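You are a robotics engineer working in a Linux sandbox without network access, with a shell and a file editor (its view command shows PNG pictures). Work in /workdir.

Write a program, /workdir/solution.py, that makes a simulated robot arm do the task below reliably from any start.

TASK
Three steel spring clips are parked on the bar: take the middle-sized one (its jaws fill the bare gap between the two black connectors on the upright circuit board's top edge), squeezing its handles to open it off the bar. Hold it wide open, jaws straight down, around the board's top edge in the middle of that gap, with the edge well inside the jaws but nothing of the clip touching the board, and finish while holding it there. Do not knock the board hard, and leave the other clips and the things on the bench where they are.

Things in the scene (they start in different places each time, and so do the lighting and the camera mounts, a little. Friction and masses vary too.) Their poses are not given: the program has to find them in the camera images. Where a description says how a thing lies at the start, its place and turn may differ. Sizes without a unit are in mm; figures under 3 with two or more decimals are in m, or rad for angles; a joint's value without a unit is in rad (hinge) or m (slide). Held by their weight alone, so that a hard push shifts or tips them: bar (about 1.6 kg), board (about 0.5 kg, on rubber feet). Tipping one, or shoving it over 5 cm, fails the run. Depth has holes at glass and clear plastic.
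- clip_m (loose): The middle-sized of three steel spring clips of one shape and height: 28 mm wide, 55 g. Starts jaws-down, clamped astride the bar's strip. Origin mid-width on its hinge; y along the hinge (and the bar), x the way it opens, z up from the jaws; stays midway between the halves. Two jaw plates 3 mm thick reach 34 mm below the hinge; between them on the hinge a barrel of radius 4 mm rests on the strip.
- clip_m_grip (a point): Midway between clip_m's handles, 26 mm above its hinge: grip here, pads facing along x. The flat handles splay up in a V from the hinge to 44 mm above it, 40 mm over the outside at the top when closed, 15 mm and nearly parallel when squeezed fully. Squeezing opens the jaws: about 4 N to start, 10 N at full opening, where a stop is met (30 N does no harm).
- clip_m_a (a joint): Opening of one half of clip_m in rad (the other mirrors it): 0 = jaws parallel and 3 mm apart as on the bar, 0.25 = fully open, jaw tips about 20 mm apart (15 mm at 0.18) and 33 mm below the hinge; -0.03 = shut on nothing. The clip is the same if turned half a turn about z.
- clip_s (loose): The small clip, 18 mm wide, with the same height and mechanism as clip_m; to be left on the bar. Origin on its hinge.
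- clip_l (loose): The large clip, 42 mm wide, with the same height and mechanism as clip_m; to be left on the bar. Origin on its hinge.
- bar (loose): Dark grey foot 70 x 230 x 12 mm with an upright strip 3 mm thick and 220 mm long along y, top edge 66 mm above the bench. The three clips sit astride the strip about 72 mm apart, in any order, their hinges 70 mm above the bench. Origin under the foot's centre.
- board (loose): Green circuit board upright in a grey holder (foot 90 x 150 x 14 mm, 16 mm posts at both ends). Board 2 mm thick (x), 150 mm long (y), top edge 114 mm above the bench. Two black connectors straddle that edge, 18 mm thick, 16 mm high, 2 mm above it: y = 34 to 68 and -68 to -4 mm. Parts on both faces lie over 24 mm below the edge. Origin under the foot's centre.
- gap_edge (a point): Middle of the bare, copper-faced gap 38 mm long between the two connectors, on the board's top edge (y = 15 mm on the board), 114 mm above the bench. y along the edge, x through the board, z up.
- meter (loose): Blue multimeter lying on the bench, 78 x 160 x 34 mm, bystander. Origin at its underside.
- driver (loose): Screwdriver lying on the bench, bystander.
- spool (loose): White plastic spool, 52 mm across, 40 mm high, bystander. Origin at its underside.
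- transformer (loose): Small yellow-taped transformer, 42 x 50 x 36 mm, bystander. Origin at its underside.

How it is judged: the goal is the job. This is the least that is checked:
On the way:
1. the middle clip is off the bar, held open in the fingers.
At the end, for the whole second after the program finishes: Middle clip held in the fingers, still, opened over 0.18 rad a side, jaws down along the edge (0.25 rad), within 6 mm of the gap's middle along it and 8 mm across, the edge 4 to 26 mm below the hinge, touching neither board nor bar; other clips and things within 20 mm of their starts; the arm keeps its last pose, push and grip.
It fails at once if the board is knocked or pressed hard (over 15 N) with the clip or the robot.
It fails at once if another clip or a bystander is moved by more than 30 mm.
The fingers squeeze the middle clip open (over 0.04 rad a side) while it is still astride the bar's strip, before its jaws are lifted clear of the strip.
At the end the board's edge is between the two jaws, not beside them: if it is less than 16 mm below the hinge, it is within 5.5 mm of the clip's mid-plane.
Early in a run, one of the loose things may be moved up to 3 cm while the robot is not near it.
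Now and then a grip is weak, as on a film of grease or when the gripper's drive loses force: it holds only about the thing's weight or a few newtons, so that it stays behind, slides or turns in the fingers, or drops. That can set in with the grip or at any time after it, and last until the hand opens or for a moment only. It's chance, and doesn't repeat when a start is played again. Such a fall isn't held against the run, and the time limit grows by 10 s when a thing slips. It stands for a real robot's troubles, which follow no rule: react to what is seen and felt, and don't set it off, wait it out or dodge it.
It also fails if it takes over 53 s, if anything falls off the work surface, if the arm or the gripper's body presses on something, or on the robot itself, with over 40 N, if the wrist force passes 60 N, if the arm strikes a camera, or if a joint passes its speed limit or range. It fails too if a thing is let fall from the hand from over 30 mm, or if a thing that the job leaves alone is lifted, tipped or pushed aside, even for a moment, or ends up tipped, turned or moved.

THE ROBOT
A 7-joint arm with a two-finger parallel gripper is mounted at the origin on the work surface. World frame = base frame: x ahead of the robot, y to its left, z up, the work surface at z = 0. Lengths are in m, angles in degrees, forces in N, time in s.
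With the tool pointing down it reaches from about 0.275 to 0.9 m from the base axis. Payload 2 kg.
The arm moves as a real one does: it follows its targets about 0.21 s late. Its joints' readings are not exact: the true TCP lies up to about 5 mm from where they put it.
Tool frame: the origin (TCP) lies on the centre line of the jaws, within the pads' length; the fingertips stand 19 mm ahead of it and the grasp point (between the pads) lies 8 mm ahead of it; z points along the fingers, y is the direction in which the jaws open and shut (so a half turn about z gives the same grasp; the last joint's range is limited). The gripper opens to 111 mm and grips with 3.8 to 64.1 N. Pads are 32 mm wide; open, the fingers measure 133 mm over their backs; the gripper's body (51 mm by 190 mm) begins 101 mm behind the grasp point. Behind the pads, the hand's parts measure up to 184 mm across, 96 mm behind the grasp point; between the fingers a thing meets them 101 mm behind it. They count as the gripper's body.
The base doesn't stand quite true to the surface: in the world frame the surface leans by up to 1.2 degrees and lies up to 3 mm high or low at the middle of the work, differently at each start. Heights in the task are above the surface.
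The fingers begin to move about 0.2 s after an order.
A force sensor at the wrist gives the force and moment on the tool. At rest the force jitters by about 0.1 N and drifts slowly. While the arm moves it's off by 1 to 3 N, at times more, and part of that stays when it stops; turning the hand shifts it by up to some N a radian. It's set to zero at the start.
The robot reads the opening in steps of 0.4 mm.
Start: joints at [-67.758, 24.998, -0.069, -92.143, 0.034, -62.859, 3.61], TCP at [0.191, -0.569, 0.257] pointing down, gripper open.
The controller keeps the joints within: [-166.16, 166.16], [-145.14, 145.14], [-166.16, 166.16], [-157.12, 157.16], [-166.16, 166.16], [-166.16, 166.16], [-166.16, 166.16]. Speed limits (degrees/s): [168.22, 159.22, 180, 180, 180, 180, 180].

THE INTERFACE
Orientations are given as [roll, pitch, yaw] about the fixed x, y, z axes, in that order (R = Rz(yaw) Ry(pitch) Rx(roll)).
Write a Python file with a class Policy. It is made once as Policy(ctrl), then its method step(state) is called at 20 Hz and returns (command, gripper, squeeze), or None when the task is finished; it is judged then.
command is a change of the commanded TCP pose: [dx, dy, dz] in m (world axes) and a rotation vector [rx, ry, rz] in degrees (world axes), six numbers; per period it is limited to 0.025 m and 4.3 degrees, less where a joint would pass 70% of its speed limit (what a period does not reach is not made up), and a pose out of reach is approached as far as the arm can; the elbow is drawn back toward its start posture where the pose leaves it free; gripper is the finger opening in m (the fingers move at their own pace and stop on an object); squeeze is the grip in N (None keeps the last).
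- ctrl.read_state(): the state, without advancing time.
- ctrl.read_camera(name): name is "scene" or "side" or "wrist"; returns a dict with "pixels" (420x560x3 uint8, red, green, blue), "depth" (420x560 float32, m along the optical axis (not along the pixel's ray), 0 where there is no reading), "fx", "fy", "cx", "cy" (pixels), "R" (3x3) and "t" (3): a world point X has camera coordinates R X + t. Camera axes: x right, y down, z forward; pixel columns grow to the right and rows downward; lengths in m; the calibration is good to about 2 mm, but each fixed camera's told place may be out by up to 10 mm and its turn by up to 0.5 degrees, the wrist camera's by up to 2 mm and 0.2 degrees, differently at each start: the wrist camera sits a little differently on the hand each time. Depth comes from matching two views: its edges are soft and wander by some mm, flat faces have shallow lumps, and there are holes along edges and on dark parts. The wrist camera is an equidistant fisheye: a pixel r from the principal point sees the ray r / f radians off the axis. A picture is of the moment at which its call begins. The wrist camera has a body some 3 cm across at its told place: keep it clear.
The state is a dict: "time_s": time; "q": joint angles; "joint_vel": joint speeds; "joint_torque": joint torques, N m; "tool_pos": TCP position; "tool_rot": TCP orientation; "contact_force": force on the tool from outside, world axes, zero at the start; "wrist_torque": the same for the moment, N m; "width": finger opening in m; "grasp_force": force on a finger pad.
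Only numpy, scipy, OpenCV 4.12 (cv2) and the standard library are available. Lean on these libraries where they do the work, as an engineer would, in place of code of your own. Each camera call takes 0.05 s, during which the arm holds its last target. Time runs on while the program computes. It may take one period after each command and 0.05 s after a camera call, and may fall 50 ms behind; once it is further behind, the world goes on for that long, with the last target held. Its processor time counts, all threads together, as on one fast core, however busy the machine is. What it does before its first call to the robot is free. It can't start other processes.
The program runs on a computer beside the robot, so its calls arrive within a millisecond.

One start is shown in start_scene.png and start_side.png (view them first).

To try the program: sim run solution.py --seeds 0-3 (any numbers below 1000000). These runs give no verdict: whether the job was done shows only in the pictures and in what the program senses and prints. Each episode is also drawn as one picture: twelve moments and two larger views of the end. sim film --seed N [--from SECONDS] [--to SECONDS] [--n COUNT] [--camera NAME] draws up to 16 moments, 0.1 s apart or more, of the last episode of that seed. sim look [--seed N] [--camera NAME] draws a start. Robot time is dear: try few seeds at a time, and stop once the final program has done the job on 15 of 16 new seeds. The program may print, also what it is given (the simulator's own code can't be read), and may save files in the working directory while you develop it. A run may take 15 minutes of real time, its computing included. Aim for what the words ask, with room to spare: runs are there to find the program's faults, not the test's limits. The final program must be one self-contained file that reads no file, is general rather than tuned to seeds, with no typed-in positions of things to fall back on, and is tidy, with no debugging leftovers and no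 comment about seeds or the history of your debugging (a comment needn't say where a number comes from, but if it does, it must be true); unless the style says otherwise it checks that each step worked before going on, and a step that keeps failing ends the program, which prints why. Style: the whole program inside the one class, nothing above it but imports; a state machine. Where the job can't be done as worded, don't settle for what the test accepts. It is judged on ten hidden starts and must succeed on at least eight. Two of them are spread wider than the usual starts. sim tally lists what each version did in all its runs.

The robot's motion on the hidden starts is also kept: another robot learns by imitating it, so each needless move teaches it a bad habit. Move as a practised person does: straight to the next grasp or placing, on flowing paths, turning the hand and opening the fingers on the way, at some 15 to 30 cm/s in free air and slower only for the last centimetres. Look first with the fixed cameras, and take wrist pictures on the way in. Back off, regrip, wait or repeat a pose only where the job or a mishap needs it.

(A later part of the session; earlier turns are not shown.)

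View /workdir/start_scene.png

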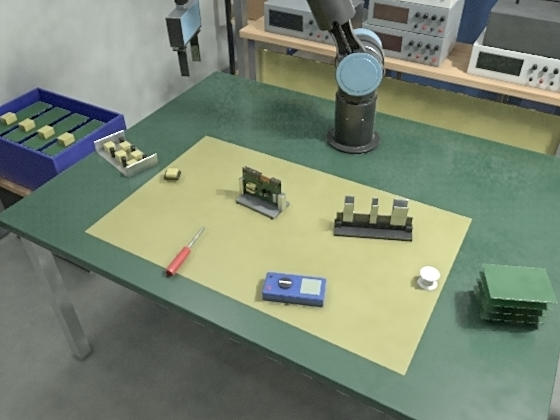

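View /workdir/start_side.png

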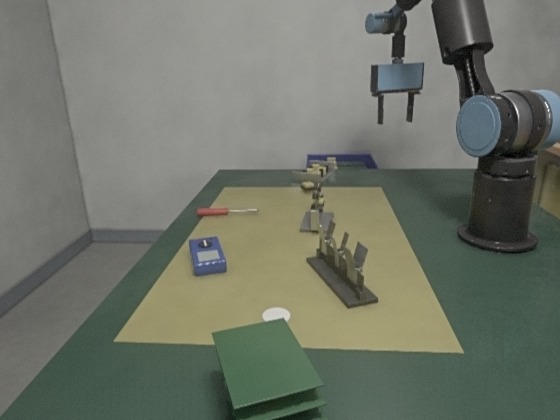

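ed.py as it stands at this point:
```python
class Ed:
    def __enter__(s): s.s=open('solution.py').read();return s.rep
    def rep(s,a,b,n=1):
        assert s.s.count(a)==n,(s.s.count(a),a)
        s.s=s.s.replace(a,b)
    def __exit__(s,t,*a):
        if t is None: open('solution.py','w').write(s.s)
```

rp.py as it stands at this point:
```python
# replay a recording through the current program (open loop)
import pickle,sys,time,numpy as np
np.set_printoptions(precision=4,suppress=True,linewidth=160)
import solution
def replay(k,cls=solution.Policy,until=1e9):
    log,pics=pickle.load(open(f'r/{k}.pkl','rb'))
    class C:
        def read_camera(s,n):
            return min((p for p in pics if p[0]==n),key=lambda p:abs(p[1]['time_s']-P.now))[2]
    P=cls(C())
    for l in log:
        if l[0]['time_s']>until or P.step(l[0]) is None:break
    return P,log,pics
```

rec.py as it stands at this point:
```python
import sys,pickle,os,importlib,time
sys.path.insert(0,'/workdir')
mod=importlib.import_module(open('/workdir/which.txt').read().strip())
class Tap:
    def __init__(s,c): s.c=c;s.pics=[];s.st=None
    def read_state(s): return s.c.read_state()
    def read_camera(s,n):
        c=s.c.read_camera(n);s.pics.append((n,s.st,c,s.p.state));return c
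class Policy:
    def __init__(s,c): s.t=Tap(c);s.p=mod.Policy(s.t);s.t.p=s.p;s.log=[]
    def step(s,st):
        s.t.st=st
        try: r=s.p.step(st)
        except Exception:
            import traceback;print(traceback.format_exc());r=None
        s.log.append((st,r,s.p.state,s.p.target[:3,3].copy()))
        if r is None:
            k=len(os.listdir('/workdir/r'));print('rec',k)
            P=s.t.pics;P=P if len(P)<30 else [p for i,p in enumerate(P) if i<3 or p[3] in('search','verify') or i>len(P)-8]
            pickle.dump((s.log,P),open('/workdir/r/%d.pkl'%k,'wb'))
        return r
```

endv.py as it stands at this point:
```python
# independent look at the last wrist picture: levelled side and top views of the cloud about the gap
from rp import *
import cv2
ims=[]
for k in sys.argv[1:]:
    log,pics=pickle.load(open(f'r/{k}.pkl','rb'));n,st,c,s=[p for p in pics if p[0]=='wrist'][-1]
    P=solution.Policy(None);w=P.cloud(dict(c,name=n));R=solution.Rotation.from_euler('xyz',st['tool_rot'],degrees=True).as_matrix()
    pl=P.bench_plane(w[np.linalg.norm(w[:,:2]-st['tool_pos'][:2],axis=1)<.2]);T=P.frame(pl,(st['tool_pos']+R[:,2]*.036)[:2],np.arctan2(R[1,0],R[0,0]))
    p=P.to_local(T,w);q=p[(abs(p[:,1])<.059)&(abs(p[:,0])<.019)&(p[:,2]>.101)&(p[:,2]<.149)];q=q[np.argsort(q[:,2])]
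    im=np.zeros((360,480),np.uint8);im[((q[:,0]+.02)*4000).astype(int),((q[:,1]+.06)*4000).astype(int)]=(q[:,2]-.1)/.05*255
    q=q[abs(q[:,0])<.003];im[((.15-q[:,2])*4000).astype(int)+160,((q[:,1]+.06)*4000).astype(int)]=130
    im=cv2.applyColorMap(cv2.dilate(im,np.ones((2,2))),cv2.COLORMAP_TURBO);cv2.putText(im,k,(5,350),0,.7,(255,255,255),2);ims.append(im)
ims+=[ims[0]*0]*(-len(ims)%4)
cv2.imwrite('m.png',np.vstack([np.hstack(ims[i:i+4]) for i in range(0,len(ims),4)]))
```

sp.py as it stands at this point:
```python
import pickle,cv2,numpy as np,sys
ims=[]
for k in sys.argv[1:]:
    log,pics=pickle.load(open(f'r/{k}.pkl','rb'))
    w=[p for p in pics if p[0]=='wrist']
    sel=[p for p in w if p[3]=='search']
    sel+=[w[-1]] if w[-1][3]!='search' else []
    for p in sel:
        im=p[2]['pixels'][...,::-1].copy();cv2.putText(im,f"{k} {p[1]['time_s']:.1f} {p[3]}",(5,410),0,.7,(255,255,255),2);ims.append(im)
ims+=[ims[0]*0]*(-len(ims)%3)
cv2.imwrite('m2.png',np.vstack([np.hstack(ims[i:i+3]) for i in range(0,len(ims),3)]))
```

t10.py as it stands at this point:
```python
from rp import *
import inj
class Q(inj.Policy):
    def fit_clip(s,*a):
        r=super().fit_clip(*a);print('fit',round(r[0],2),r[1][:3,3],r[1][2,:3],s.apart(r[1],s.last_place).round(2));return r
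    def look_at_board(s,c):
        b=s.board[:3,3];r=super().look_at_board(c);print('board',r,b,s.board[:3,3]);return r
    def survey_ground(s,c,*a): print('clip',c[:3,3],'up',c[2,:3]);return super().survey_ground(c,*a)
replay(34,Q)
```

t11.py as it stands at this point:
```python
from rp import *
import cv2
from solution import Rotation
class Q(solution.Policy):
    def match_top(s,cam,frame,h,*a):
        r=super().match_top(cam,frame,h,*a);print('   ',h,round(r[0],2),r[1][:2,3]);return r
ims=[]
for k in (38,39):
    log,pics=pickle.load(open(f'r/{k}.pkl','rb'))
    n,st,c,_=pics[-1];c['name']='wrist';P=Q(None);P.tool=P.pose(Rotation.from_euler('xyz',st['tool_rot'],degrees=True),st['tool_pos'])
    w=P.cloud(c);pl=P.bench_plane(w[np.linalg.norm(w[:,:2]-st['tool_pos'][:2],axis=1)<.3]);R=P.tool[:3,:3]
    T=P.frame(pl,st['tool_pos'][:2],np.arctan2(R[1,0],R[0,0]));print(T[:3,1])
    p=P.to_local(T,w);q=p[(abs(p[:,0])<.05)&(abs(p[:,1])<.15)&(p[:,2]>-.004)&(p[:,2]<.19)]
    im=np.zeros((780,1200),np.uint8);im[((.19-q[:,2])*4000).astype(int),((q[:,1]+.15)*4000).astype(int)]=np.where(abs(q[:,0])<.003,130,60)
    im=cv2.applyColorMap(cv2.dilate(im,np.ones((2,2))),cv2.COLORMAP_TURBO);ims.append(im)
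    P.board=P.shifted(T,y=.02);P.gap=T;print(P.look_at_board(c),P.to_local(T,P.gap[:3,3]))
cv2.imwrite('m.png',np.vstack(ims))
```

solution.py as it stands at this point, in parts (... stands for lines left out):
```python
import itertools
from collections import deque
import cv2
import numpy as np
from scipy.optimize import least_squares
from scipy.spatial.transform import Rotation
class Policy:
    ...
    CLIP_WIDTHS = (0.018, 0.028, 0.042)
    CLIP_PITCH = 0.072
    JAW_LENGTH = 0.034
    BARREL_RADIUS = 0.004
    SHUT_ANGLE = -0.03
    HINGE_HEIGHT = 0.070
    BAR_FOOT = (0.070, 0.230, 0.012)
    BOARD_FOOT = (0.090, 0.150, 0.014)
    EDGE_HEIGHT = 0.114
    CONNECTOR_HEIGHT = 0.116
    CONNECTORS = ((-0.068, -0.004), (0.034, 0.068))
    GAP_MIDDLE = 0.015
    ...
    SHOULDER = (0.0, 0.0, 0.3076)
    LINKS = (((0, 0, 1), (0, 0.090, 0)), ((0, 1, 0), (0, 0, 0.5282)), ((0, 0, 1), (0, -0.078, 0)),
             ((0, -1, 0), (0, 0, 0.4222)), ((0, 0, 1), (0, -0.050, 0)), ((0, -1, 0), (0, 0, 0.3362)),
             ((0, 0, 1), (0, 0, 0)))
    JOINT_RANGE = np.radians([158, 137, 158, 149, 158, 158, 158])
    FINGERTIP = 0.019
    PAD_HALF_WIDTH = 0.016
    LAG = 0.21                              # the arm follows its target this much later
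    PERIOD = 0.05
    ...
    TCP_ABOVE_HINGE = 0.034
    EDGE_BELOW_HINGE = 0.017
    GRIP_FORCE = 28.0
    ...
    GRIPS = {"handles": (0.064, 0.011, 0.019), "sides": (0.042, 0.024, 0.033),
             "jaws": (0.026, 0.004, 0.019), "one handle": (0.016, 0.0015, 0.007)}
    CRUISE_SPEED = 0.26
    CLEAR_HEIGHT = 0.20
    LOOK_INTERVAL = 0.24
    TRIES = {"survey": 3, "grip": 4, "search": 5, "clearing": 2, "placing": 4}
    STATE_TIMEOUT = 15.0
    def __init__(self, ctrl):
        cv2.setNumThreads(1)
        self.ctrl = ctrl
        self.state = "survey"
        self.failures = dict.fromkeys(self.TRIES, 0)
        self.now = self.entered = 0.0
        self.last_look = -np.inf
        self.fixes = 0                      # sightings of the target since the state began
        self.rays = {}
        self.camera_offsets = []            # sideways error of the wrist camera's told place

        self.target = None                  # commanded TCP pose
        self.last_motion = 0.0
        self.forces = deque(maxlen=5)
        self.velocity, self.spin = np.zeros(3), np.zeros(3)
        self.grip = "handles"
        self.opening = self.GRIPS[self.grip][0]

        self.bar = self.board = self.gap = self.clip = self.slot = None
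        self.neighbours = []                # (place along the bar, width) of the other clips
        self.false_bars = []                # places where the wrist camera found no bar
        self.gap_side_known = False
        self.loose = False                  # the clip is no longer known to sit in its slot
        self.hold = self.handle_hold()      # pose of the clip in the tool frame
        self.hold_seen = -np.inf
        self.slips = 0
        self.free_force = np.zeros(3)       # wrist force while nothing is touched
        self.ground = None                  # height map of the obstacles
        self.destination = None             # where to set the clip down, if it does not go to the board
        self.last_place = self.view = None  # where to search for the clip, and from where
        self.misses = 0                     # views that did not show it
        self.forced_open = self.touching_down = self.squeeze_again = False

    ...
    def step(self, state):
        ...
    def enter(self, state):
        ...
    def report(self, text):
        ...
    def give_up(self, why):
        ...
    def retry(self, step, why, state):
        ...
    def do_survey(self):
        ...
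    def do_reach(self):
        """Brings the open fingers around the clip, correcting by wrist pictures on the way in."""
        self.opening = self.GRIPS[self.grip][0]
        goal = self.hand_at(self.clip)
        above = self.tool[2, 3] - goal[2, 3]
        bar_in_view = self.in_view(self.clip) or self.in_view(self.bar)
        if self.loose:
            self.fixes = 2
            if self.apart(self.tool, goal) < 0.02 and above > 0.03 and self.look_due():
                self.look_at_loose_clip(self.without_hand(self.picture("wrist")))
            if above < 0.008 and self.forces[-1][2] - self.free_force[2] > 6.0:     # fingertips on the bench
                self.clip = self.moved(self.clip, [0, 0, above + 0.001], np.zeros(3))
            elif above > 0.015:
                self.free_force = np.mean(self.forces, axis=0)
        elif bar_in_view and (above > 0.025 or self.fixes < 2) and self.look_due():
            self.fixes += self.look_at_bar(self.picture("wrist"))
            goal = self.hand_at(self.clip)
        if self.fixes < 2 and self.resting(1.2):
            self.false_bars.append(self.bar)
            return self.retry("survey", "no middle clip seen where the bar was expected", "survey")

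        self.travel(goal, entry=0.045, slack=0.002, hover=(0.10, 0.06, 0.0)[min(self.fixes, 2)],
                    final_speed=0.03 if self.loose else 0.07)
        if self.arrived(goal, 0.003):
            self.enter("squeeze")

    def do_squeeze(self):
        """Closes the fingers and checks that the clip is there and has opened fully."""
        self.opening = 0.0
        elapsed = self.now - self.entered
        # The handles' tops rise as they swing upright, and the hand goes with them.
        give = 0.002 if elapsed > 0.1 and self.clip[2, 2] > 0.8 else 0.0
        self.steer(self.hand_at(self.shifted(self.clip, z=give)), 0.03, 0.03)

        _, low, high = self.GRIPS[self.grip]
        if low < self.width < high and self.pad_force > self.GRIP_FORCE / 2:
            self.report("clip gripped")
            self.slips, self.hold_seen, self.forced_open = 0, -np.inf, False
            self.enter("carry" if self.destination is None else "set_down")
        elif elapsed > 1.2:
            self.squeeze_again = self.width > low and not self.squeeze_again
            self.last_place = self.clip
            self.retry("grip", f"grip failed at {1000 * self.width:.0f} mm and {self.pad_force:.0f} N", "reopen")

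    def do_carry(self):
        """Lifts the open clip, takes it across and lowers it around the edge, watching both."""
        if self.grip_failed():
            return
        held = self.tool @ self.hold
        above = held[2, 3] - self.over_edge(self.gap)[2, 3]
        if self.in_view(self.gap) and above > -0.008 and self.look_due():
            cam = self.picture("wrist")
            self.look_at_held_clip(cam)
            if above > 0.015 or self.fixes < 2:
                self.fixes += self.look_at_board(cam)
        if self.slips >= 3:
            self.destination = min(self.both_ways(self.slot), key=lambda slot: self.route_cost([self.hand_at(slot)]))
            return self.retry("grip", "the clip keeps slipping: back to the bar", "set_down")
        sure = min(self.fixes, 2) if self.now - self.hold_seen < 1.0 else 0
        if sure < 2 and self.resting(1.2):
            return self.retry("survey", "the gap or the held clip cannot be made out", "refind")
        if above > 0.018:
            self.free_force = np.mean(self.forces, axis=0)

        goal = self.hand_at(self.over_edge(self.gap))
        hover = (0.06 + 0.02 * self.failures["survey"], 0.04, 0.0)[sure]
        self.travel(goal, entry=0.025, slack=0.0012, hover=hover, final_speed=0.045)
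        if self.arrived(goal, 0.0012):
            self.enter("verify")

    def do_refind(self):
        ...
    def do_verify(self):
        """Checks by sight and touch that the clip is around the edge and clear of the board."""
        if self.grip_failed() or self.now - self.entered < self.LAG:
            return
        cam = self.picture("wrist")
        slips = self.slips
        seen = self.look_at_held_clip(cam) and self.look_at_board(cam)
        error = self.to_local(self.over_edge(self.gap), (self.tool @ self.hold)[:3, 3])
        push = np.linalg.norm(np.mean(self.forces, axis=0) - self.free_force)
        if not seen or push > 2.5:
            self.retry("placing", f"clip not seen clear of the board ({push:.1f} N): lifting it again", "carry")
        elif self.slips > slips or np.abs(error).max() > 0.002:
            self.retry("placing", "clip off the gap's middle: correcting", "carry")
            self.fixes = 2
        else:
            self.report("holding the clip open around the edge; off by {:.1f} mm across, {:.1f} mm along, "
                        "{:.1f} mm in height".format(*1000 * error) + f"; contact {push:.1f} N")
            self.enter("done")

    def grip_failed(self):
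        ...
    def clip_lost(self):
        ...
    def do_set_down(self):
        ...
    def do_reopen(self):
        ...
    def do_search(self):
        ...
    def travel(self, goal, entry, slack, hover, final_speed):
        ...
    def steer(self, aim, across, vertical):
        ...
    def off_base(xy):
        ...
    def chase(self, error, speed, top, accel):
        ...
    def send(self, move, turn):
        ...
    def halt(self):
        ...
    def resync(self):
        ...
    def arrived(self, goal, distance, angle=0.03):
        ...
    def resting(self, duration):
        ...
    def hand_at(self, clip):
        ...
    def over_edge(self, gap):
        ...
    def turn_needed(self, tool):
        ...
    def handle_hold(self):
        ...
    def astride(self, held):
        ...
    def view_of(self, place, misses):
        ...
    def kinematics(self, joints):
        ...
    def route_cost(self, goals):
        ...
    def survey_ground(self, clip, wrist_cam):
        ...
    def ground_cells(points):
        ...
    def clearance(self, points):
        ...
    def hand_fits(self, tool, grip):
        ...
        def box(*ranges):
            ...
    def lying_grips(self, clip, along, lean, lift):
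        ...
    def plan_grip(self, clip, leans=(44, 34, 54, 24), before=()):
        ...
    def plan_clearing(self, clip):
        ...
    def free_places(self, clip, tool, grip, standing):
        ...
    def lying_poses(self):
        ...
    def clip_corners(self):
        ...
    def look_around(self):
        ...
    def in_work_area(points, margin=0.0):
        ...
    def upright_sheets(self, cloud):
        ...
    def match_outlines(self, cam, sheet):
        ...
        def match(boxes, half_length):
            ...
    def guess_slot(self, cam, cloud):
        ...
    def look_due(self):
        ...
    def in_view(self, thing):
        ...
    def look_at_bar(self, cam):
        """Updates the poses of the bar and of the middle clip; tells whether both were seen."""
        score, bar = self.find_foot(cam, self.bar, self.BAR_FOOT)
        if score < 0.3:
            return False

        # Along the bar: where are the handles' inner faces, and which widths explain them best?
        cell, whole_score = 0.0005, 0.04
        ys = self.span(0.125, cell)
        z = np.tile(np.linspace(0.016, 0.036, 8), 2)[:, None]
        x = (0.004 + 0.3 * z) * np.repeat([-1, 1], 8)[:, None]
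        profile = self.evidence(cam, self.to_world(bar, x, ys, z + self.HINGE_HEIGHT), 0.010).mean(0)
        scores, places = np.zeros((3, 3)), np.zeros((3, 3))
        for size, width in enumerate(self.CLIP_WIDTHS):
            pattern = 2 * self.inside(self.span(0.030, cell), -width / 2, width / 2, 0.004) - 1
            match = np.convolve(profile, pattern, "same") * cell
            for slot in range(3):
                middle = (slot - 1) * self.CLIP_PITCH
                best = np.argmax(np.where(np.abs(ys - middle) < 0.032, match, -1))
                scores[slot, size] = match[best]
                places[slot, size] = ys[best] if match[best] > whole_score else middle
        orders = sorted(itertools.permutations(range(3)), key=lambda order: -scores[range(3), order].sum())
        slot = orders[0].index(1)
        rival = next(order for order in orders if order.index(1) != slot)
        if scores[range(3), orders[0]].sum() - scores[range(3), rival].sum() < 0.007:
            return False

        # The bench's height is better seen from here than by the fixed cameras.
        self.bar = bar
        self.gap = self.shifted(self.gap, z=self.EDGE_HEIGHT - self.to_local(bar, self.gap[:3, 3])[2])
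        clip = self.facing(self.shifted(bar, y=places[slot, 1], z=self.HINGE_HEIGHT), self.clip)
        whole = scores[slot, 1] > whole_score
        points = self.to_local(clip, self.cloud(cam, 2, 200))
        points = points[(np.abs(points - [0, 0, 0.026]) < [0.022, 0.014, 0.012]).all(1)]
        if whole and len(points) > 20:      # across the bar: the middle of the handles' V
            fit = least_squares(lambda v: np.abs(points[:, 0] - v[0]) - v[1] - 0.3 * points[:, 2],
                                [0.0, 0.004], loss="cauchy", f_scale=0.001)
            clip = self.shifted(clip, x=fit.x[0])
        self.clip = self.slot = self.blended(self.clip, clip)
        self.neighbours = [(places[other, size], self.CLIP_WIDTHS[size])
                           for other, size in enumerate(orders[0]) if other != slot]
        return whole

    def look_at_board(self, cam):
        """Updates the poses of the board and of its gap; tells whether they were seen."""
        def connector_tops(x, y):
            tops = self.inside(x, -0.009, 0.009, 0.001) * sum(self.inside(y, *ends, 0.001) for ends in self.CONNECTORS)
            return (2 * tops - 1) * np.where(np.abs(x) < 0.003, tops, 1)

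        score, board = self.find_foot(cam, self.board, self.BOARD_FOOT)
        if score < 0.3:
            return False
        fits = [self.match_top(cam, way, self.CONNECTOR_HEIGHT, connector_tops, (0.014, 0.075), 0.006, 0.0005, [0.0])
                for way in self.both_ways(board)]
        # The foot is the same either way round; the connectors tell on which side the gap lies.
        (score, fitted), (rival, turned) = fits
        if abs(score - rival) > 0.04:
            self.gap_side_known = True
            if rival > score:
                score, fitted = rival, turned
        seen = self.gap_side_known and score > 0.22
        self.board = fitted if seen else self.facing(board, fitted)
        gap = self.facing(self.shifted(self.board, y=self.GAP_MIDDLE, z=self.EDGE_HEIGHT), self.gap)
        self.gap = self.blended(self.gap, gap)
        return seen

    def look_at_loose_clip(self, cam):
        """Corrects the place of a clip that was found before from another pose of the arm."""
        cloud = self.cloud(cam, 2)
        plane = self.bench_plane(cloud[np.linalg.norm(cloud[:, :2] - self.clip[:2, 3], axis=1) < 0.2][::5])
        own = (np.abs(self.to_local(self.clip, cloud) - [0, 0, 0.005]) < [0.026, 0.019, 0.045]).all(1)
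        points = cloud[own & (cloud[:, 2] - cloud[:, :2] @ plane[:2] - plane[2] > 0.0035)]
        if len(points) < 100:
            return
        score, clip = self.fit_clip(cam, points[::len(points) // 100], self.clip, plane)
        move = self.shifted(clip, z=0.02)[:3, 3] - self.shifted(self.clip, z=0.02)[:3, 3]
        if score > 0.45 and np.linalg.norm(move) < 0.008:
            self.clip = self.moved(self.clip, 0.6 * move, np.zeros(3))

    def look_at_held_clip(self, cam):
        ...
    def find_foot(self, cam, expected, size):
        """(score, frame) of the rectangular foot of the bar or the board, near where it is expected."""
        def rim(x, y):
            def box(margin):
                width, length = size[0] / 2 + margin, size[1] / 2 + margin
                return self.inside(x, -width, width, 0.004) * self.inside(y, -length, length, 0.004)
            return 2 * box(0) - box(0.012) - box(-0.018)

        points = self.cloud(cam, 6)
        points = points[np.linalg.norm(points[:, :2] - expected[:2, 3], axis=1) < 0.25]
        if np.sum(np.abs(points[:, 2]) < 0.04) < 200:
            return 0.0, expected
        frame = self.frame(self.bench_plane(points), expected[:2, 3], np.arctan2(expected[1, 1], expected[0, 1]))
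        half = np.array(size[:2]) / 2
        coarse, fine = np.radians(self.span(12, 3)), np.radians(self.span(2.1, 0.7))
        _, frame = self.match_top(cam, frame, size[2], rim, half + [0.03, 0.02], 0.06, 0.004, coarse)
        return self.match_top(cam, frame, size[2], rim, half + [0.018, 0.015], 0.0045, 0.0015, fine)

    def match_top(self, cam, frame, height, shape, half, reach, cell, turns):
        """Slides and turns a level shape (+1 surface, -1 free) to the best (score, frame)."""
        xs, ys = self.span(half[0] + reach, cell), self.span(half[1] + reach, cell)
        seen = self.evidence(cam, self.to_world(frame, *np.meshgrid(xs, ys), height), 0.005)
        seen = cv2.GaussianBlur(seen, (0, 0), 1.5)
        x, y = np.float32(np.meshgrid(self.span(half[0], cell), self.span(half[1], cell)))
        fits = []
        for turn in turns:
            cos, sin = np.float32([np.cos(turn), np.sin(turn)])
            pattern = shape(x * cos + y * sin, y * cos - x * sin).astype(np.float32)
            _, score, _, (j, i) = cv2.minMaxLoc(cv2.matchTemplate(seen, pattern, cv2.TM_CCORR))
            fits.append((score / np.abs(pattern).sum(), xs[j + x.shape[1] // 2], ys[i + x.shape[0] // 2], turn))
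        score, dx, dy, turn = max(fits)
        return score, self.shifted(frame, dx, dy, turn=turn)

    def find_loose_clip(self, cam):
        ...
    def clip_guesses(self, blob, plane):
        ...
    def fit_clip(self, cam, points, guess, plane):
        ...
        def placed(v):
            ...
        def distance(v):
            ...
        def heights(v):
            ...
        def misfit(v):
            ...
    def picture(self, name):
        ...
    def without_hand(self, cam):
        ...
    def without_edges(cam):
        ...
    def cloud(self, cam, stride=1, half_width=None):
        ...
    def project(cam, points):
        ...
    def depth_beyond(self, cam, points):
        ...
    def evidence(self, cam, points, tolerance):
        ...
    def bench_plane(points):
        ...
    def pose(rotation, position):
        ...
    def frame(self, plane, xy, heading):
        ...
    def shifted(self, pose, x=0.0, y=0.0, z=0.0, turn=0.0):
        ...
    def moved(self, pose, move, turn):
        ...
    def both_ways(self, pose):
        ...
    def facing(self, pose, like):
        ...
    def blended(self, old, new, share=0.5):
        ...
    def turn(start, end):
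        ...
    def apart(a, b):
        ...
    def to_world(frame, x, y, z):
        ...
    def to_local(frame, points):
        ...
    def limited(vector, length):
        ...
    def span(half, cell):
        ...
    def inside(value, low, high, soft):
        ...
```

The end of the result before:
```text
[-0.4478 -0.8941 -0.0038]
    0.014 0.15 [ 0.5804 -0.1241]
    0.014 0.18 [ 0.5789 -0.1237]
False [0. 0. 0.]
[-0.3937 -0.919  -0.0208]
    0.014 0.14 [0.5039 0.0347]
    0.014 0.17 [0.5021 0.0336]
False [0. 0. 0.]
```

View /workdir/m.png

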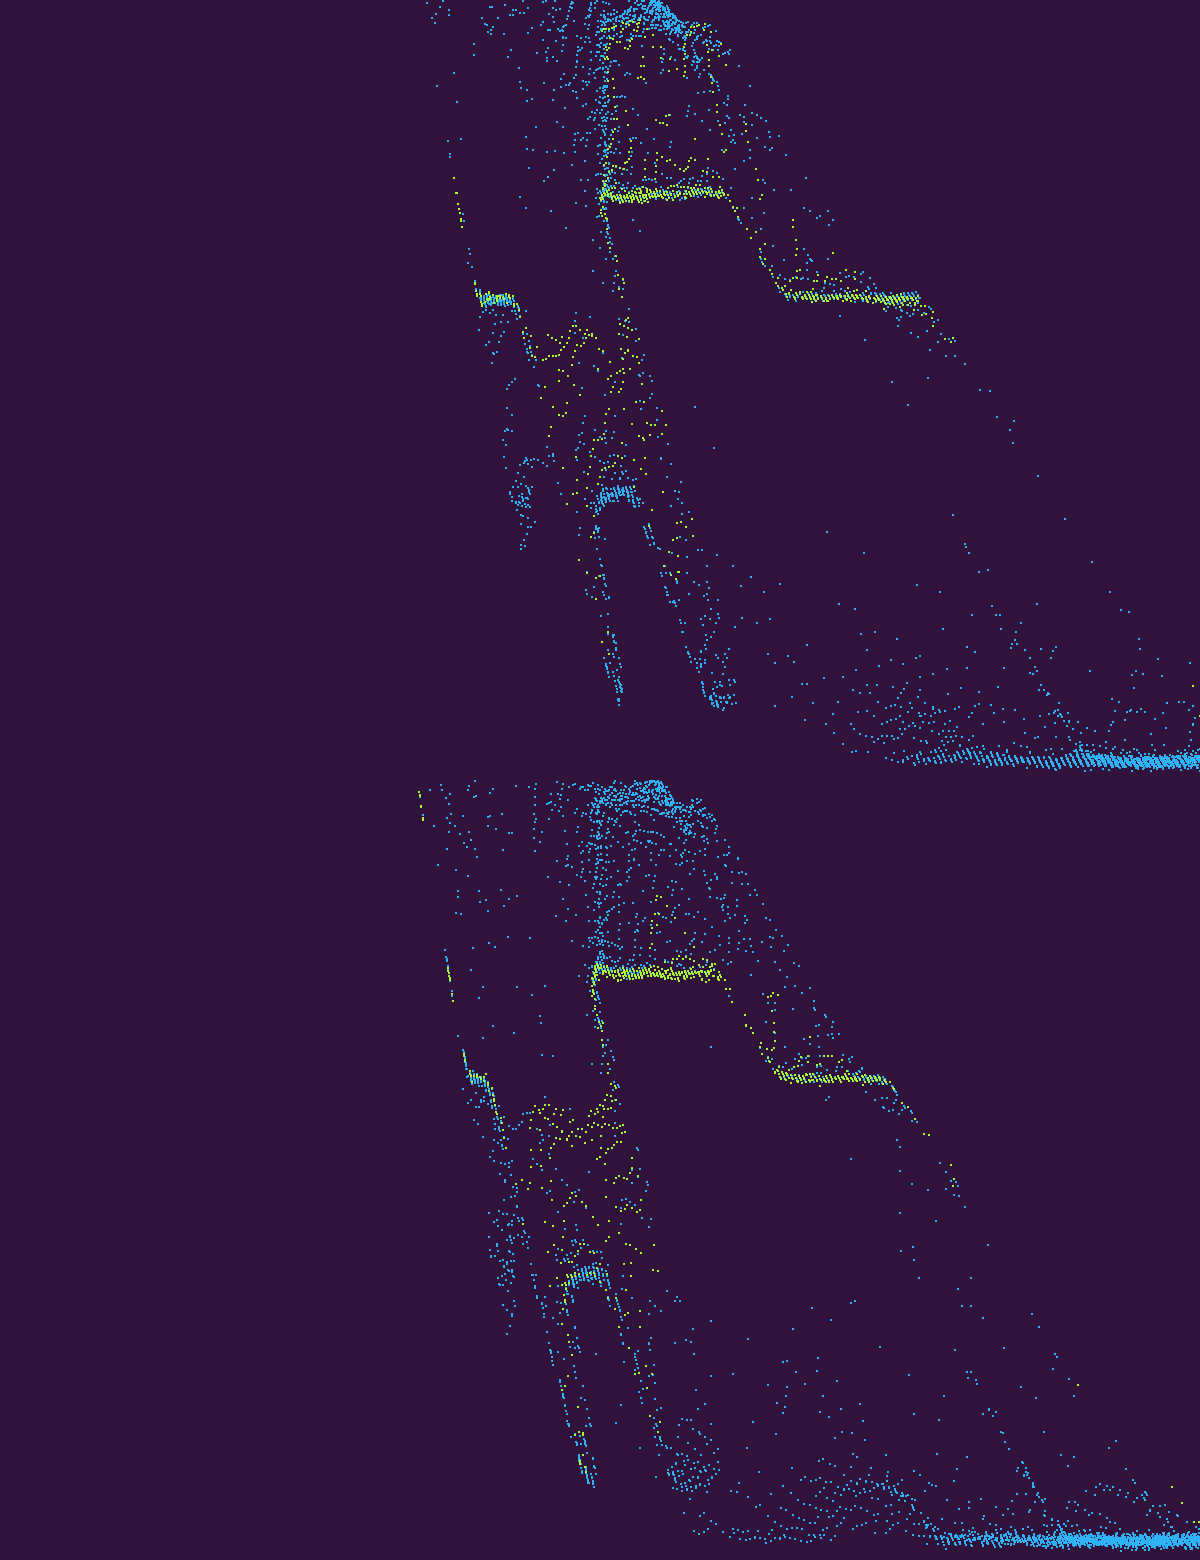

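```bash
cd /workdir; python3 - <<'E'
from ed import Ed
s=open('solution.py').read()
a=s.index("        score, board = self.find_foot(cam, self.board, self.BOARD_FOOT)");b=s.index("    def look_at_loose_clip(")
s=s[:a]+'''        score, foot = self.find_foot(cam, self.board, self.BOARD_FOOT)
        if score > (0.45 if self.gap_side_known else 0.3):
            board = foot
        elif self.gap_side_known:       # the foot is hidden: follow the connectors alone
            board = self.shifted(self.board, z=self.to_local(self.board, foot[:3, 3])[2])
        else:
            return False
        # The foot is the same either way round; the connectors tell on which side the gap lies.
        (score, fitted), (rival, turned) = (
            self.match_top(cam, way, self.CONNECTOR_HEIGHT, connector_tops, (0.014, 0.075), (0.006, 0.020), 0.0005, [0])
            for way in self.both_ways(board))
        if abs(score - rival) > 0.04:
            self.gap_side_known = True
            if rival > score:
                score, fitted = rival, turned
        seen = self.gap_side_known and score > 0.22
        if seen or not self.fixes:
            self.board = fitted if seen else self.facing(board, fitted)
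            gap = self.facing(self.shifted(self.board, y=self.GAP_MIDDLE, z=self.EDGE_HEIGHT), self.gap)
            self.gap = self.sighted(self.gap, gap, seen)
        if seen:
            self.gap_seen = self.now
        return seen

    def sighted(self, old, new, sure):
        """Takes in a sighting of the target, and counts the sure ones that agree."""
        self.fixes = sure + (self.fixes if self.apart(old, new) < 0.003 else 0)
        return self.blended(old, new)

'''+s[b:]
open('solution.py','w').write(s)
with Ed() as rep:
    rep("xs, ys = self.span(half[0] + reach, cell), self.span(half[1] + reach, cell)","xs, ys = self.span(half[0] + reach[0], cell), self.span(half[1] + reach[1], cell)")
    rep("0.06, 0.004, coarse","(0.06, 0.06), 0.004, coarse")
    rep("0.0045, 0.0015, fine","(0.0045, 0.0045), 0.0015, fine")
    rep('''            if above > 0.015 or self.fixes < 2:
                self.fixes += self.look_at_board(cam)
''','''            self.look_at_board(cam)
''')
    rep("self.now - self.hold_seen < 1.0 else 0","self.now - min(self.hold_seen, self.gap_seen) < 0.7 else 0")
    rep('''            self.free_force = np.mean(self.forces, axis=0)

        goal = self.hand_at(self.over_edge(self.gap))''','''            self.free_force = np.mean(self.forces, axis=0)
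        elif sure == 2 and self.astride(self.shifted(held, z=-0.01)) and np.linalg.norm(self.forces[-1] - self.free_force) > 4.0:
            self.halt()
            return self.retry("placing", "the clip touches the board: lifting it again", "carry")

        goal = self.hand_at(self.over_edge(self.gap))''')
    rep('''        elif sure == 2 and self.astride(self.shifted(held, z=-0.01)) and np.linalg.norm(self.forces[-1] - self.free_force) > 4.0:
''','''        elif sure == 2 and self.apart(held, self.gap) < 0.01 and np.linalg.norm(self.forces[-1] - self.free_force) > 4:
''')
    rep('''        self.hold_seen = -np.inf
''','''        self.hold_seen = self.gap_seen = -np.inf
''')
    rep('''            self.fixes += self.look_at_bar(self.picture("wrist"))''','''            self.look_at_bar(self.picture("wrist"))''')
    rep('''        """Updates the poses of the bar and of the middle clip; tells whether both were seen."""
        score, bar = self.find_foot(cam, self.bar, self.BAR_FOOT)
        if score < 0.3:
            return False
''','''        """Updates the poses of the bar and of its clips, if they can be made out."""
        score, bar = self.find_foot(cam, self.bar, self.BAR_FOOT)
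        if score < 0.3:
            return
''')
    rep('''        if scores[range(3), orders[0]].sum() - scores[range(3), rival].sum() < 0.007:
            return False
''','''        whole = bool(scores[slot, 1] > whole_score)
        if scores[range(3), orders[0]].sum() - scores[range(3), rival].sum() < 0.007 or (self.fixes and not whole):
            return
''')
    rep('''        whole = scores[slot, 1] > whole_score
''','')
    rep("self.clip = self.slot = self.blended(self.clip, clip)","self.clip = self.slot = self.sighted(self.clip, clip, whole)")
    rep('''if other != slot]
        return whole
''','''if other != slot]
''')
    rep("# sightings of the target since the state began","# agreeing sightings of the target since the state began")
    rep('''        self.slips, self.hold_seen, self.forced_open''','''        self.slips, self.hold_seen, self.forced_open''')
E
sed -i 's/P.board=P.shifted(T,y=.02);P.gap=T;/P.board=P.shifted(T,y=.028);P.gap=T;P.gap_side_known=True;/' t11.py; python3 t11.py; awk 'length>120' solution.py
cat > t12.py <<'E'
from rp import *
from solution import Rotation
np.set_printoptions(precision=1,suppress=True,linewidth=200)
class Q(solution.Policy):
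    def match_top(s,cam,frame,h,*a):
        r=super().match_top(cam,frame,h,*a);s.sc.append(round(r[0],2));return r
class C:
    def read_camera(s,n): return s.c[n]
for k in list(range(17))+[17,21,30,32]:
    log,pics=pickle.load(open(f'r/{k}.pkl','rb'))
    c=C();P=Q(c);P.sc=[];c.c={'scene':pics[0][2],'side':pics[1][2] if pics[1][0]=='side' else pics[0][2]};P.step(log[0][0]);o=[];G=[]
    for n,st,cam,s in pics[1:]:
        if n!='wrist':continue
        P.tool=P.pose(Rotation.from_euler("xyz",st["tool_rot"],degrees=True),st["tool_pos"]);P.width=st['width'];c.c={n:cam};P.sc=[]
        if s!=P.state and s=='carry':P.fixes=0
        P.state=s;cam=P.picture(n)
        if s=='reach':P.look_at_bar(cam);o.append(P.fixes)
        elif s!='squeeze' and P.in_view(P.gap) and st['tool_pos'][2]>.155:
            t=time.time();P.look_at_board(cam);G.append((P.fixes,P.gap.copy(),P.sc[1:]))
    print(k,o,'%.0fms'%((time.time()-t)*1e3),*[f"{f}:{P.to_local(P.gap,g[:3,3])[:2]*1e3}" for f,g,sc in G], G[-1][2])
E
OMP_NUM_THREADS=1 python3 t12.py
```

```text
[-0.4478 -0.8941 -0.0038]
    0.014 0.15 [ 0.5804 -0.1241]
    0.014 0.18 [ 0.5789 -0.1237]
    0.116 0.11 [ 0.5996 -0.1036]
    0.116 0.27 [ 0.5974 -0.1025]
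True [-0.0015 -0.002   0.114 ]
[-0.3937 -0.919  -0.0208]
    0.014 0.14 [0.5039 0.0347]
    0.014 0.17 [0.5021 0.0336]
    0.116 0.07 [0.5257 0.0553]
    0.116 0.22 [0.5213 0.0577]
True [ 0.001 -0.007  0.114]
0 [0, 0, 1, 2, 3] 66ms 1:[-0.9  1.5] 2:[-0.7  0.5] 3:[-0.2  0.2] 4:[ 0.1 -0.1] 5:[ 0.5 -0.6] 6:[ 0.2 -0.5] 7:[-0.  -0.3] 8:[-0.1 -0.1] 9:[ 0.1 -0.1] 10:[0. 0.] [np.float32(0.67), np.float32(0.51), np.float32(0.39)]
1 [0, 1, 2, 3, 4] 76ms 1:[-1.2 -3.2] 2:[-0.6 -2.2] 3:[-1.1 -1.5] 4:[-1.  -0.6] 5:[-0.3 -0.4] 6:[-0.  -0.6] 7:[ 0.4 -0.4] 8:[ 0.1 -0.3] 9:[0. 0.] [np.float32(0.67), np.float32(0.51), np.float32(0.39)]
2 [1, 2, 3, 4, 5] 80ms 1:[-1.9  0.7] 2:[-1.2  0.4] 3:[-0.8 -0.2] 4:[-0.2 -0. ] 5:[ 0.2 -0.2] 6:[ 0.1 -0. ] 7:[ 0.  -0.4] 8:[ 0.  -0.1] 9:[0. 0.] [np.float32(0.68), np.float32(0.52), np.float32(0.4)]
3 [1, 2, 3, 4, 5, 6, 7, 8] 61ms 1:[-0.7 -0. ] 2:[-0.2  0.2] 3:[-0.2  0.1] 4:[-0.2 -0.2] 5:[-0.2 -0.4] 6:[-0.2  0.1] 7:[-0.2  0. ] 8:[0. 0.] [np.float32(0.67), np.float32(0.54), np.float32(0.37)]
4 [0, 0, 1, 2, 3, 4] 121ms 0:[4.6 2.2] 1:[-1.   0.3] 2:[-0.3 -0.2] 3:[ 0.4 -0.2] 4:[-0.1 -0.2] 5:[-0.3  0. ] 6:[ 0.1 -0.1] 7:[0.  0.1] 8:[0.  0.2] 9:[0. 0.] [np.float32(0.66), np.float32(0.5), np.float32(0.37)]
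5 [1, 2, 3, 4, 5] 97ms 0:[4.8 3.7] 1:[-1.3 -0.2] 2:[-1.1  0.3] 3:[-1.4  0.3] 4:[-0.4  0.3] 5:[-0.2  0.3] 6:[0.1 0. ] 7:[0.1 0.2] 8:[ 0. -0.] 9:[0.  0.2] 10:[0. 0.] [np.float32(0.66), np.float32(0.51), np.float32(0.36)]
6 [1, 2, 3, 4, 5] 83ms 1:[-0.7  3.3] 2:[-0.7  2.6] 3:[-0.5  1.8] 4:[-0.1  0.9] 5:[0.1 0.6] 6:[-0.1  0.3] 7:[-0.2  0.6] 8:[-0.2  0.3] 9:[-0.2  0.1] 10:[0. 0.] [np.float32(0.66), np.float32(0.5), np.float32(0.38)]
7 [1, 2, 3, 4, 5] 71ms 1:[ 0.5 -0.4] 2:[ 0.3 -0.7] 3:[ 0.3 -0.6] 4:[ 0.  -0.1] 5:[-0.6 -0.1] 6:[-0.7 -0.1] 7:[-0.7 -0.1] 8:[-0.2  0.1] 9:[0. 0.] [np.float32(0.68), np.float32(0.54), np.float32(0.37)]
8 [1, 2, 3, 4, 5] 74ms 1:[1.4 2.4] 2:[1.2 1.7] 3:[0.8 1.3] 4:[0.7 0.4] 5:[0.1 0. ] 6:[0.1 0.3] 7:[ 0.1 -0.4] 8:[-0.2 -0.1] 9:[-0.1 -0.1] 10:[0. 0.] [np.float32(0.68), np.float32(0.52), np.float32(0.39)]
9 [0, 0, 1, 2, 3, 4] 75ms 1:[0.4 0.1] 2:[ 0.1 -0.1] 3:[0.2 0.1] 4:[-0.2  0.2] 5:[-0.2  0.3] 6:[-0.2  0.3] 7:[-0.1 -0.1] 8:[0.1 0.1] 9:[0. 0.] [np.float32(0.67), np.float32(0.52), np.float32(0.38)]
10 [0, 1, 2, 3, 4] 72ms 1:[-2.2  1.2] 2:[-1.7  0.4] 3:[-1.   0.1] 4:[-0.4  0.4] 5:[-0.1 -0.2] 6:[-0.2  0.3] 7:[-0. -0.] 8:[-0.2 -0.2] 9:[0. 0.] [np.float32(0.68), np.float32(0.52), np.float32(0.36)]
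11 [0, 0, 1, 2, 3, 4] 72ms 0:[1.2 2.4] 1:[0.9 1.4] 2:[0.5 1.2] 3:[0.3 0.8] 4:[0.2 0.4] 5:[0.4 0.1] 6:[0.4 0.1] 7:[0. 0.] [np.float32(0.67), np.float32(0.49), np.float32(0.37)]
12 [1, 2, 2, 3, 4, 5] 59ms 0:[-0.2  1. ] 1:[0.6 1. ] 2:[0.8 0.6] 3:[0.7 0.4] 4:[0.3 0. ] 5:[ 0.4 -0.2] 6:[-0. -0.] 7:[-0.  -0.2] 8:[0. 0.] [np.float32(0.67), np.float32(0.51), np.float32(0.36)]
13 [1, 2, 3, 4, 5, 6, 7, 8] 74ms 1:[ 2.5 -2.7] 2:[ 2.4 -2.3] 3:[ 1.9 -1.3] 4:[ 0.9 -0.5] 5:[-0.1 -0.6] 6:[-0.1  0. ] 7:[-0.3  0.4] 8:[-0.1  0.3] 9:[-0.   0.3] 10:[0. 0.] [np.float32(0.58), np.float32(0.44), np.float32(0.35)]
14 [0, 1, 1, 2, 3, 4, 5] 71ms 1:[0.3 2.9] 2:[1.4 1.9] 3:[1.2 1.2] 4:[0.9 0.3] 5:[0.  0.8] 6:[0.3 0.6] 7:[0.2 0.2] 8:[-0.1  0.1] 9:[0. 0.] [np.float32(0.59), np.float32(0.46), np.float32(0.36)]
15 [0, 0, 1, 2, 3, 4] 64ms 1:[-2.   8.6] 1:[-0.8 -1. ] 2:[-0.8 -0.7] 3:[-0.6 -0.3] 4:[-0.5 -0.1] 5:[-0.4 -0.3] 6:[-0.2 -0.1] 7:[0. 0.] [np.float32(0.67), np.float32(0.5), np.float32(0.36)]
16 [1, 2, 3, 4, 5] 64ms 0:[-20.2 -18.3] 0:[-0.8  1.9] 1:[-0.9  1.5] 2:[-0.9  0.8] 3:[-0.2  0.4] 4:[-0.6  0.2] 5:[-0.   0.1] 6:[-0.  0.] 7:[0. 0.] [np.float32(0.58), np.float32(0.45), np.float32(0.36)]
17 [0, 1, 1, 2, 3, 4, 5] 67ms 0:[-0.   7.2] 1:[-4.   1.1] 2:[-3.3  1.2] 1:[-0.9 -0.8] 2:[-0.1 -0.8] 3:[0. 0.] [np.float32(0.56), np.float32(0.31), np.float32(0.25)]
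21 [0, 1, 2, 3, 4, 5, 6] 73ms 0:[15.4 14.7] 1:[-2.2  1.3] 2:[-2.4  0.8] 3:[-1.2  0.3] 4:[-0.6  0.3] 5:[-0.3 -0.4] 6:[ 0.1 -0.3] 7:[0. 0.] [np.float32(0.56), np.float32(0.42), np.float32(0.34)]
30 [0, 0, 1, 2, 3, 4, 5] 60ms 1:[-1.5 -0.1] 2:[-1.8 -0.3] 3:[-1.2 -0.5] 4:[-0.7 -0.3] 5:[-0.4 -0. ] 6:[0.3 0.1] 7:[ 0.1 -0.1] 8:[-0.2 -0.1] 9:[ 0.1 -0.4] 10:[-0.2 -0.6] 11:[-0.4 -0.7] 12:[-0.2 -0.2] 13:[-0.4 -0.2] 14:[0. 0.] [np.float32(0.57), np.float32(0.44), np.float32(0.34)]
32 [0, 1, 2, 3, 4, 5] 70ms 0:[-22.9  12.9] 1:[-1.  -0.1] 2:[-1.  -0.1] 3:[-0.7  0.1] 4:[-0.1  0.2] 5:[-0.2  0.2] 6:[-0.1  0.2] 7:[0. 0.] [np.float32(0.71), np.float32(0.41), np.float32(0.36)]
```

```bash
cd /workdir; python3 - <<'E'
s=open('solution.py').read()
a=s.index("        score, foot = self.find_foot(cam, self.board, self.BOARD_FOOT)");b=s.index("        if seen or not self.fixes:")
s=s[:a]+'''        def match(board, slide):
            return self.match_top(cam, board, self.CONNECTOR_HEIGHT, connector_tops,
                                  (0.014, 0.075), (0.006, slide), 0.0005, [0.0])

        score, board = self.find_foot(cam, self.board, self.BOARD_FOOT)
        if score > (0.45 if self.gap_side_known else 0.3):
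            # The foot is the same either way round; the connectors tell on which side the gap lies.
            (score, fitted), (rival, turned) = (match(way, 0.006) for way in self.both_ways(board))
            if abs(score - rival) > 0.04:
                self.gap_side_known = True
                if rival > score:
                    score, fitted = rival, turned
            seen = self.gap_side_known and score > 0.22
        elif self.gap_side_known:
            # The hand hides the foot: follow the connectors alone.
            board = self.shifted(self.board, z=self.to_local(self.board, board[:3, 3])[2])
            score, fitted = match(board, 0.020)
            seen = score > 0.16
        else:
            return False
'''+s[b:]
open('solution.py','w').write(s)
E
OMP_NUM_THREADS=1 python3 t12.py | cut -c1-150 | tail -9; r(){ echo "$2" > mode.txt; sim run rec.py --seeds $1 | grep -v "^1 run\|drawn\|printed"; }; r 30 "open 0.35 0.2"; r 31 "open 1.1 0.2"; r 34 "open 1.6 0.2"; python3 endv.py 40 41 42
```

View /workdir/m.png

```text
12 [1, 2, 2, 3, 4, 5] 74ms 0:[-0.2  1. ] 1:[0.6 1. ] 2:[0.8 0.6] 3:[0.7 0.4] 4:[0.3 0. ] 5:[ 0.4 -0.2] 6:[-0. -0.] 7:[-0.  -0.2] 8:[0. 0.] [np.float32
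13 [1, 2, 3, 4, 5, 6, 7, 8] 62ms 1:[ 2.5 -2.7] 2:[ 2.4 -2.3] 3:[ 1.9 -1.3] 4:[ 0.9 -0.5] 5:[-0.1 -0.6] 6:[-0.1  0. ] 7:[-0.3  0.4] 8:[-0.1  0.3] 9:[-0
14 [0, 1, 1, 2, 3, 4, 5] 65ms 1:[0.3 2.9] 2:[1.4 1.9] 3:[1.2 1.2] 4:[0.9 0.3] 5:[0.  0.8] 6:[0.3 0.6] 7:[0.2 0.2] 8:[-0.1  0.1] 9:[0. 0.] [np.float32(
15 [0, 0, 1, 2, 3, 4] 64ms 0:[4.8 1.7] 1:[-0.8 -0.8] 2:[-0.8 -0.7] 3:[-0.6 -0.5] 4:[-0.5 -0.3] 5:[-0.4 -0.5] 6:[-0.2 -0.3] 7:[0. 0.] [np.float32(0.67)
16 [1, 2, 3, 4, 5] 59ms 0:[-20.2 -18.3] 0:[-0.8  1.9] 1:[-0.9  1.5] 2:[-0.9  0.8] 3:[-0.2  0.4] 4:[-0.6  0.2] 5:[-0.   0.1] 6:[-0.  0.] 7:[0. 0.] [np.
17 [0, 1, 1, 2, 3, 4, 5] 67ms 0:[-0.   7.2] 1:[-4.   1.1] 2:[-3.3  1.2] 1:[-0.9 -0.8] 2:[-0.1 -0.8] 3:[0. 0.] [np.float32(0.56), np.float32(0.31), np.
21 [0, 1, 2, 3, 4, 5, 6] 64ms 0:[15.4 14.7] 1:[-2.2  1.3] 2:[-2.4  0.8] 3:[-1.2  0.3] 4:[-0.6  0.3] 5:[-0.3 -0.4] 6:[ 0.1 -0.3] 7:[0. 0.] [np.float32(
30 [0, 0, 1, 2, 3, 4, 5] 66ms 1:[-1.5 -0.1] 2:[-1.8 -0.3] 3:[-1.2 -0.5] 4:[-0.7 -0.3] 5:[-0.4 -0. ] 6:[0.3 0.1] 7:[ 0.1 -0.1] 8:[-0.2 -0.1] 9:[ 0.1 -0
32 [0, 1, 2, 3, 4, 5] 61ms 0:[-22.9  12.9] 1:[-1.  -0.1] 2:[-1.  -0.1] 3:[-0.7  0.1] 4:[-0.1  0.2] 5:[-0.2  0.2] 6:[-0.1  0.2] 7:[0. 0.] [np.float32(0
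seed 30: ran (18.22 s, 0.27 s of it while the program computed)
  peaks (forces smoothed over 0.04 s; joint_speed as a share of its limit): {'wrist_N': 15.37, 'joint_speed': 0.32}
     5.35 s: clip gripped
    inject open 5.7
     6.40 s: the clip has left the fingers
     7.60 s: clip found: taking it by the handles
    11.57 s: clip gripped
    16.87 s: holding the clip open around the edge; off by 0.4 mm across, -0.6 mm along, -0.1 mm in height; contact 0.4 N
    rec 40
seed 31: ran (29.44 s, 0.59 s of it while the program computed)
  peaks (forces smoothed over 0.04 s; joint_speed as a share of its limit): {'wrist_N': 16.15, 'joint_speed': 0.31}
     4.35 s: clip gripped
    inject open 5.45
     6.15 s: the clip has left the fingers
     6.85 s: clip found in a tight place: lifting it clear
    12.07 s: clip gripped
    18.98 s: clip found: taking it by the handles
    22.49 s: clip gripped
    28.09 s: holding the clip open around the edge; off by 0.5 mm across, 0.3 mm along, 0.1 mm in height; contact 0.1 N
    rec 41
seed 34: ran (15.2 s)
  peaks (forces smoothed over 0.04 s; joint_speed as a share of its limit): {'wrist_N': 15.5, 'joint_speed': 0.24}
     5.25 s: clip gripped
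    inject open 6.9
     7.65 s: the clip has left the fingers
     8.25 s: clip not in view
     9.25 s: clip not in view
    10.40 s: clip not in view
    11.55 s: clip not in view
    12.70 s: clip not in view
    13.85 s: giving up: the search keeps failing (clip not in view)
    rec 42
```

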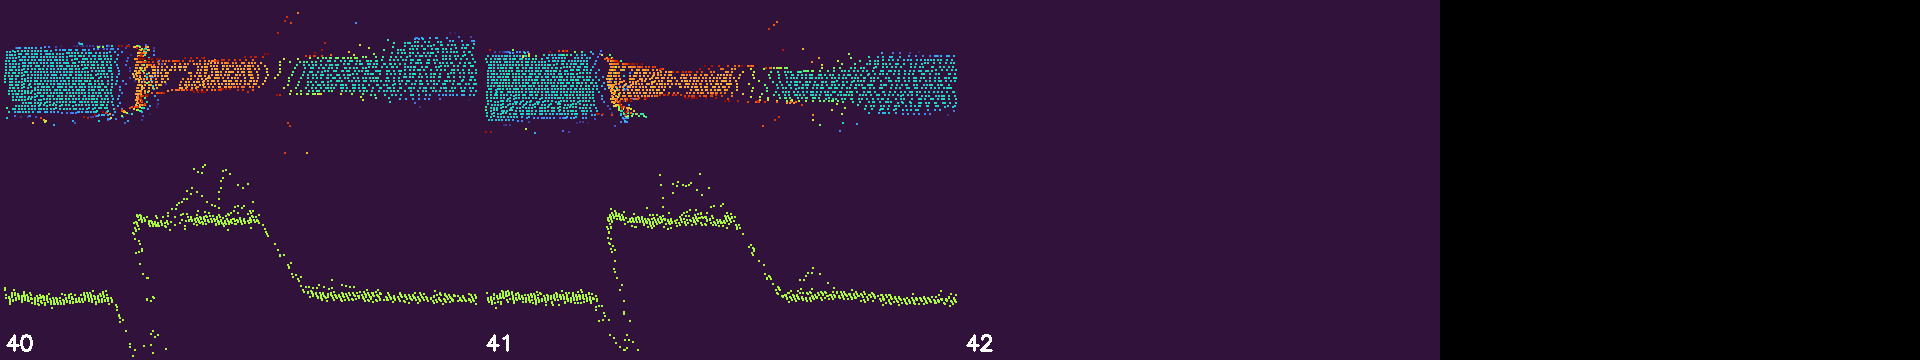

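```bash
cd /workdir; python3 sp.py 42; echo "open 1.6 0.2" > mode.txt; sed -i 's/replay(34/replay(42/' t10.py; python3 t10.py | head -40
```

View /workdir/m2.png

```text
 5.25 s: clip gripped
board True [ 0.6367 -0.1956  0.0069] [ 0.6066 -0.1769  0.0007]
board True [ 0.6066 -0.1769  0.0007] [ 0.6074 -0.1787  0.0011]
board True [ 0.6074 -0.1787  0.0011] [ 0.6078 -0.1796  0.0013]
inject open 6.9
board True [ 0.6078 -0.1796  0.0013] [ 0.6072 -0.1805  0.0015]
board True [ 0.6072 -0.1805  0.0015] [ 0.6072 -0.1805  0.0015]
board True [ 0.6072 -0.1805  0.0015] [ 0.6072 -0.1805  0.0014]
 7.65 s: the clip has left the fingers
board True [ 0.6072 -0.1805  0.0014] [ 0.6072 -0.1805  0.0014]
 8.25 s: clip not in view
board True [ 0.6072 -0.1805  0.0014] [ 0.6083 -0.1794  0.0015]
 9.25 s: clip not in view
board True [ 0.6083 -0.1794  0.0015] [ 0.6076 -0.1825  0.0017]
10.40 s: clip not in view
board True [ 0.6076 -0.1825  0.0017] [ 0.6057 -0.1807  0.0013]
11.55 s: clip not in view
board True [ 0.6057 -0.1807  0.0013] [ 0.6064 -0.1787  0.0009]
12.70 s: clip not in view
board True [ 0.6064 -0.1787  0.0009] [ 0.6088 -0.1803  0.0014]
13.85 s: giving up: the search keeps failing (clip not in view)
```

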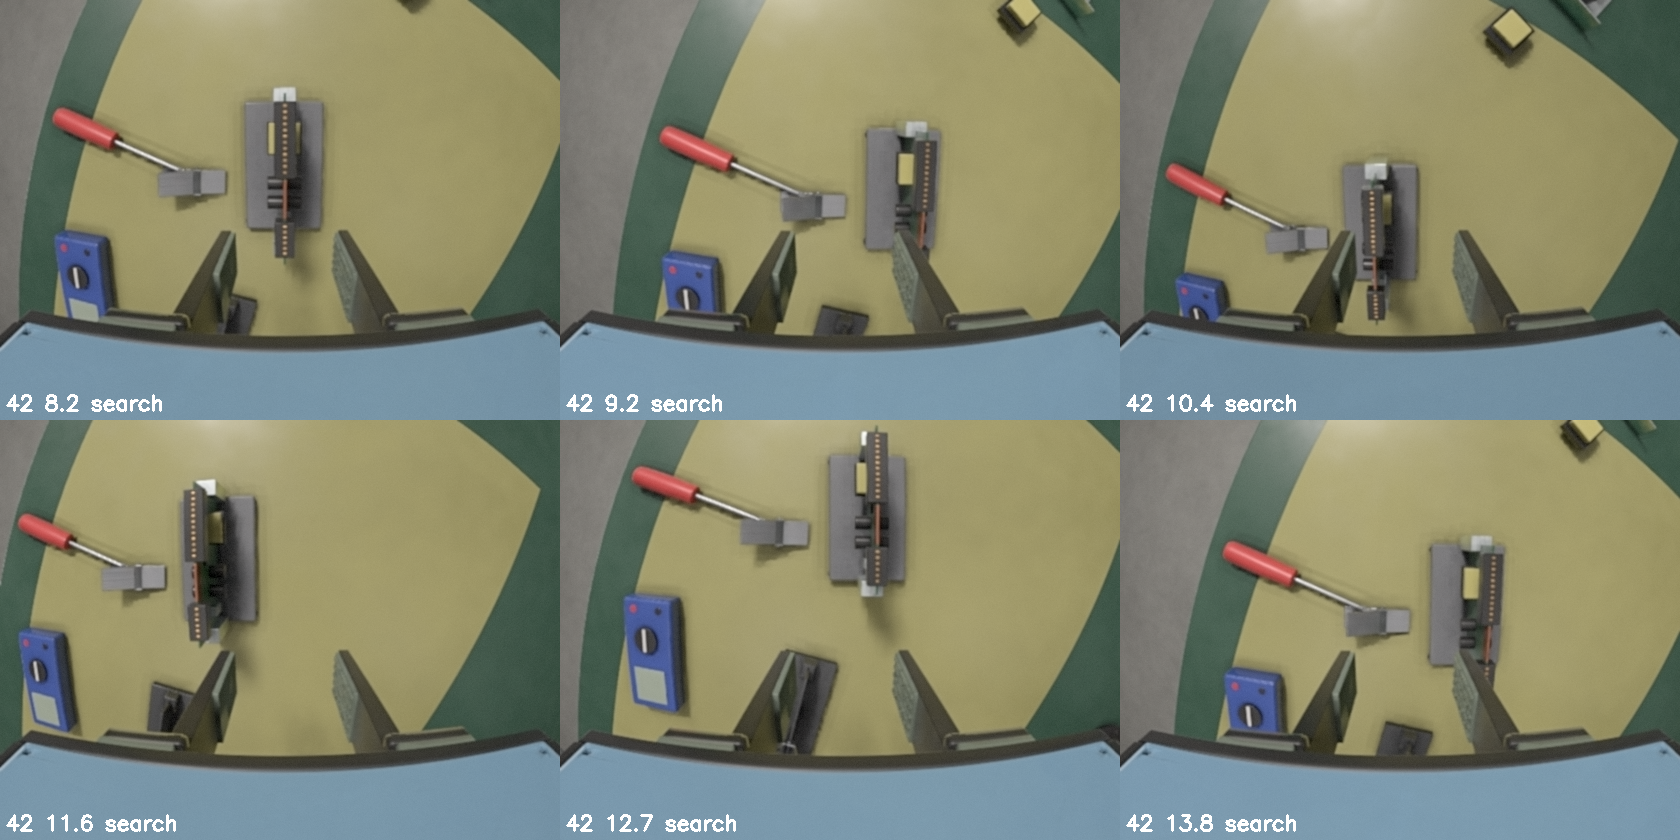

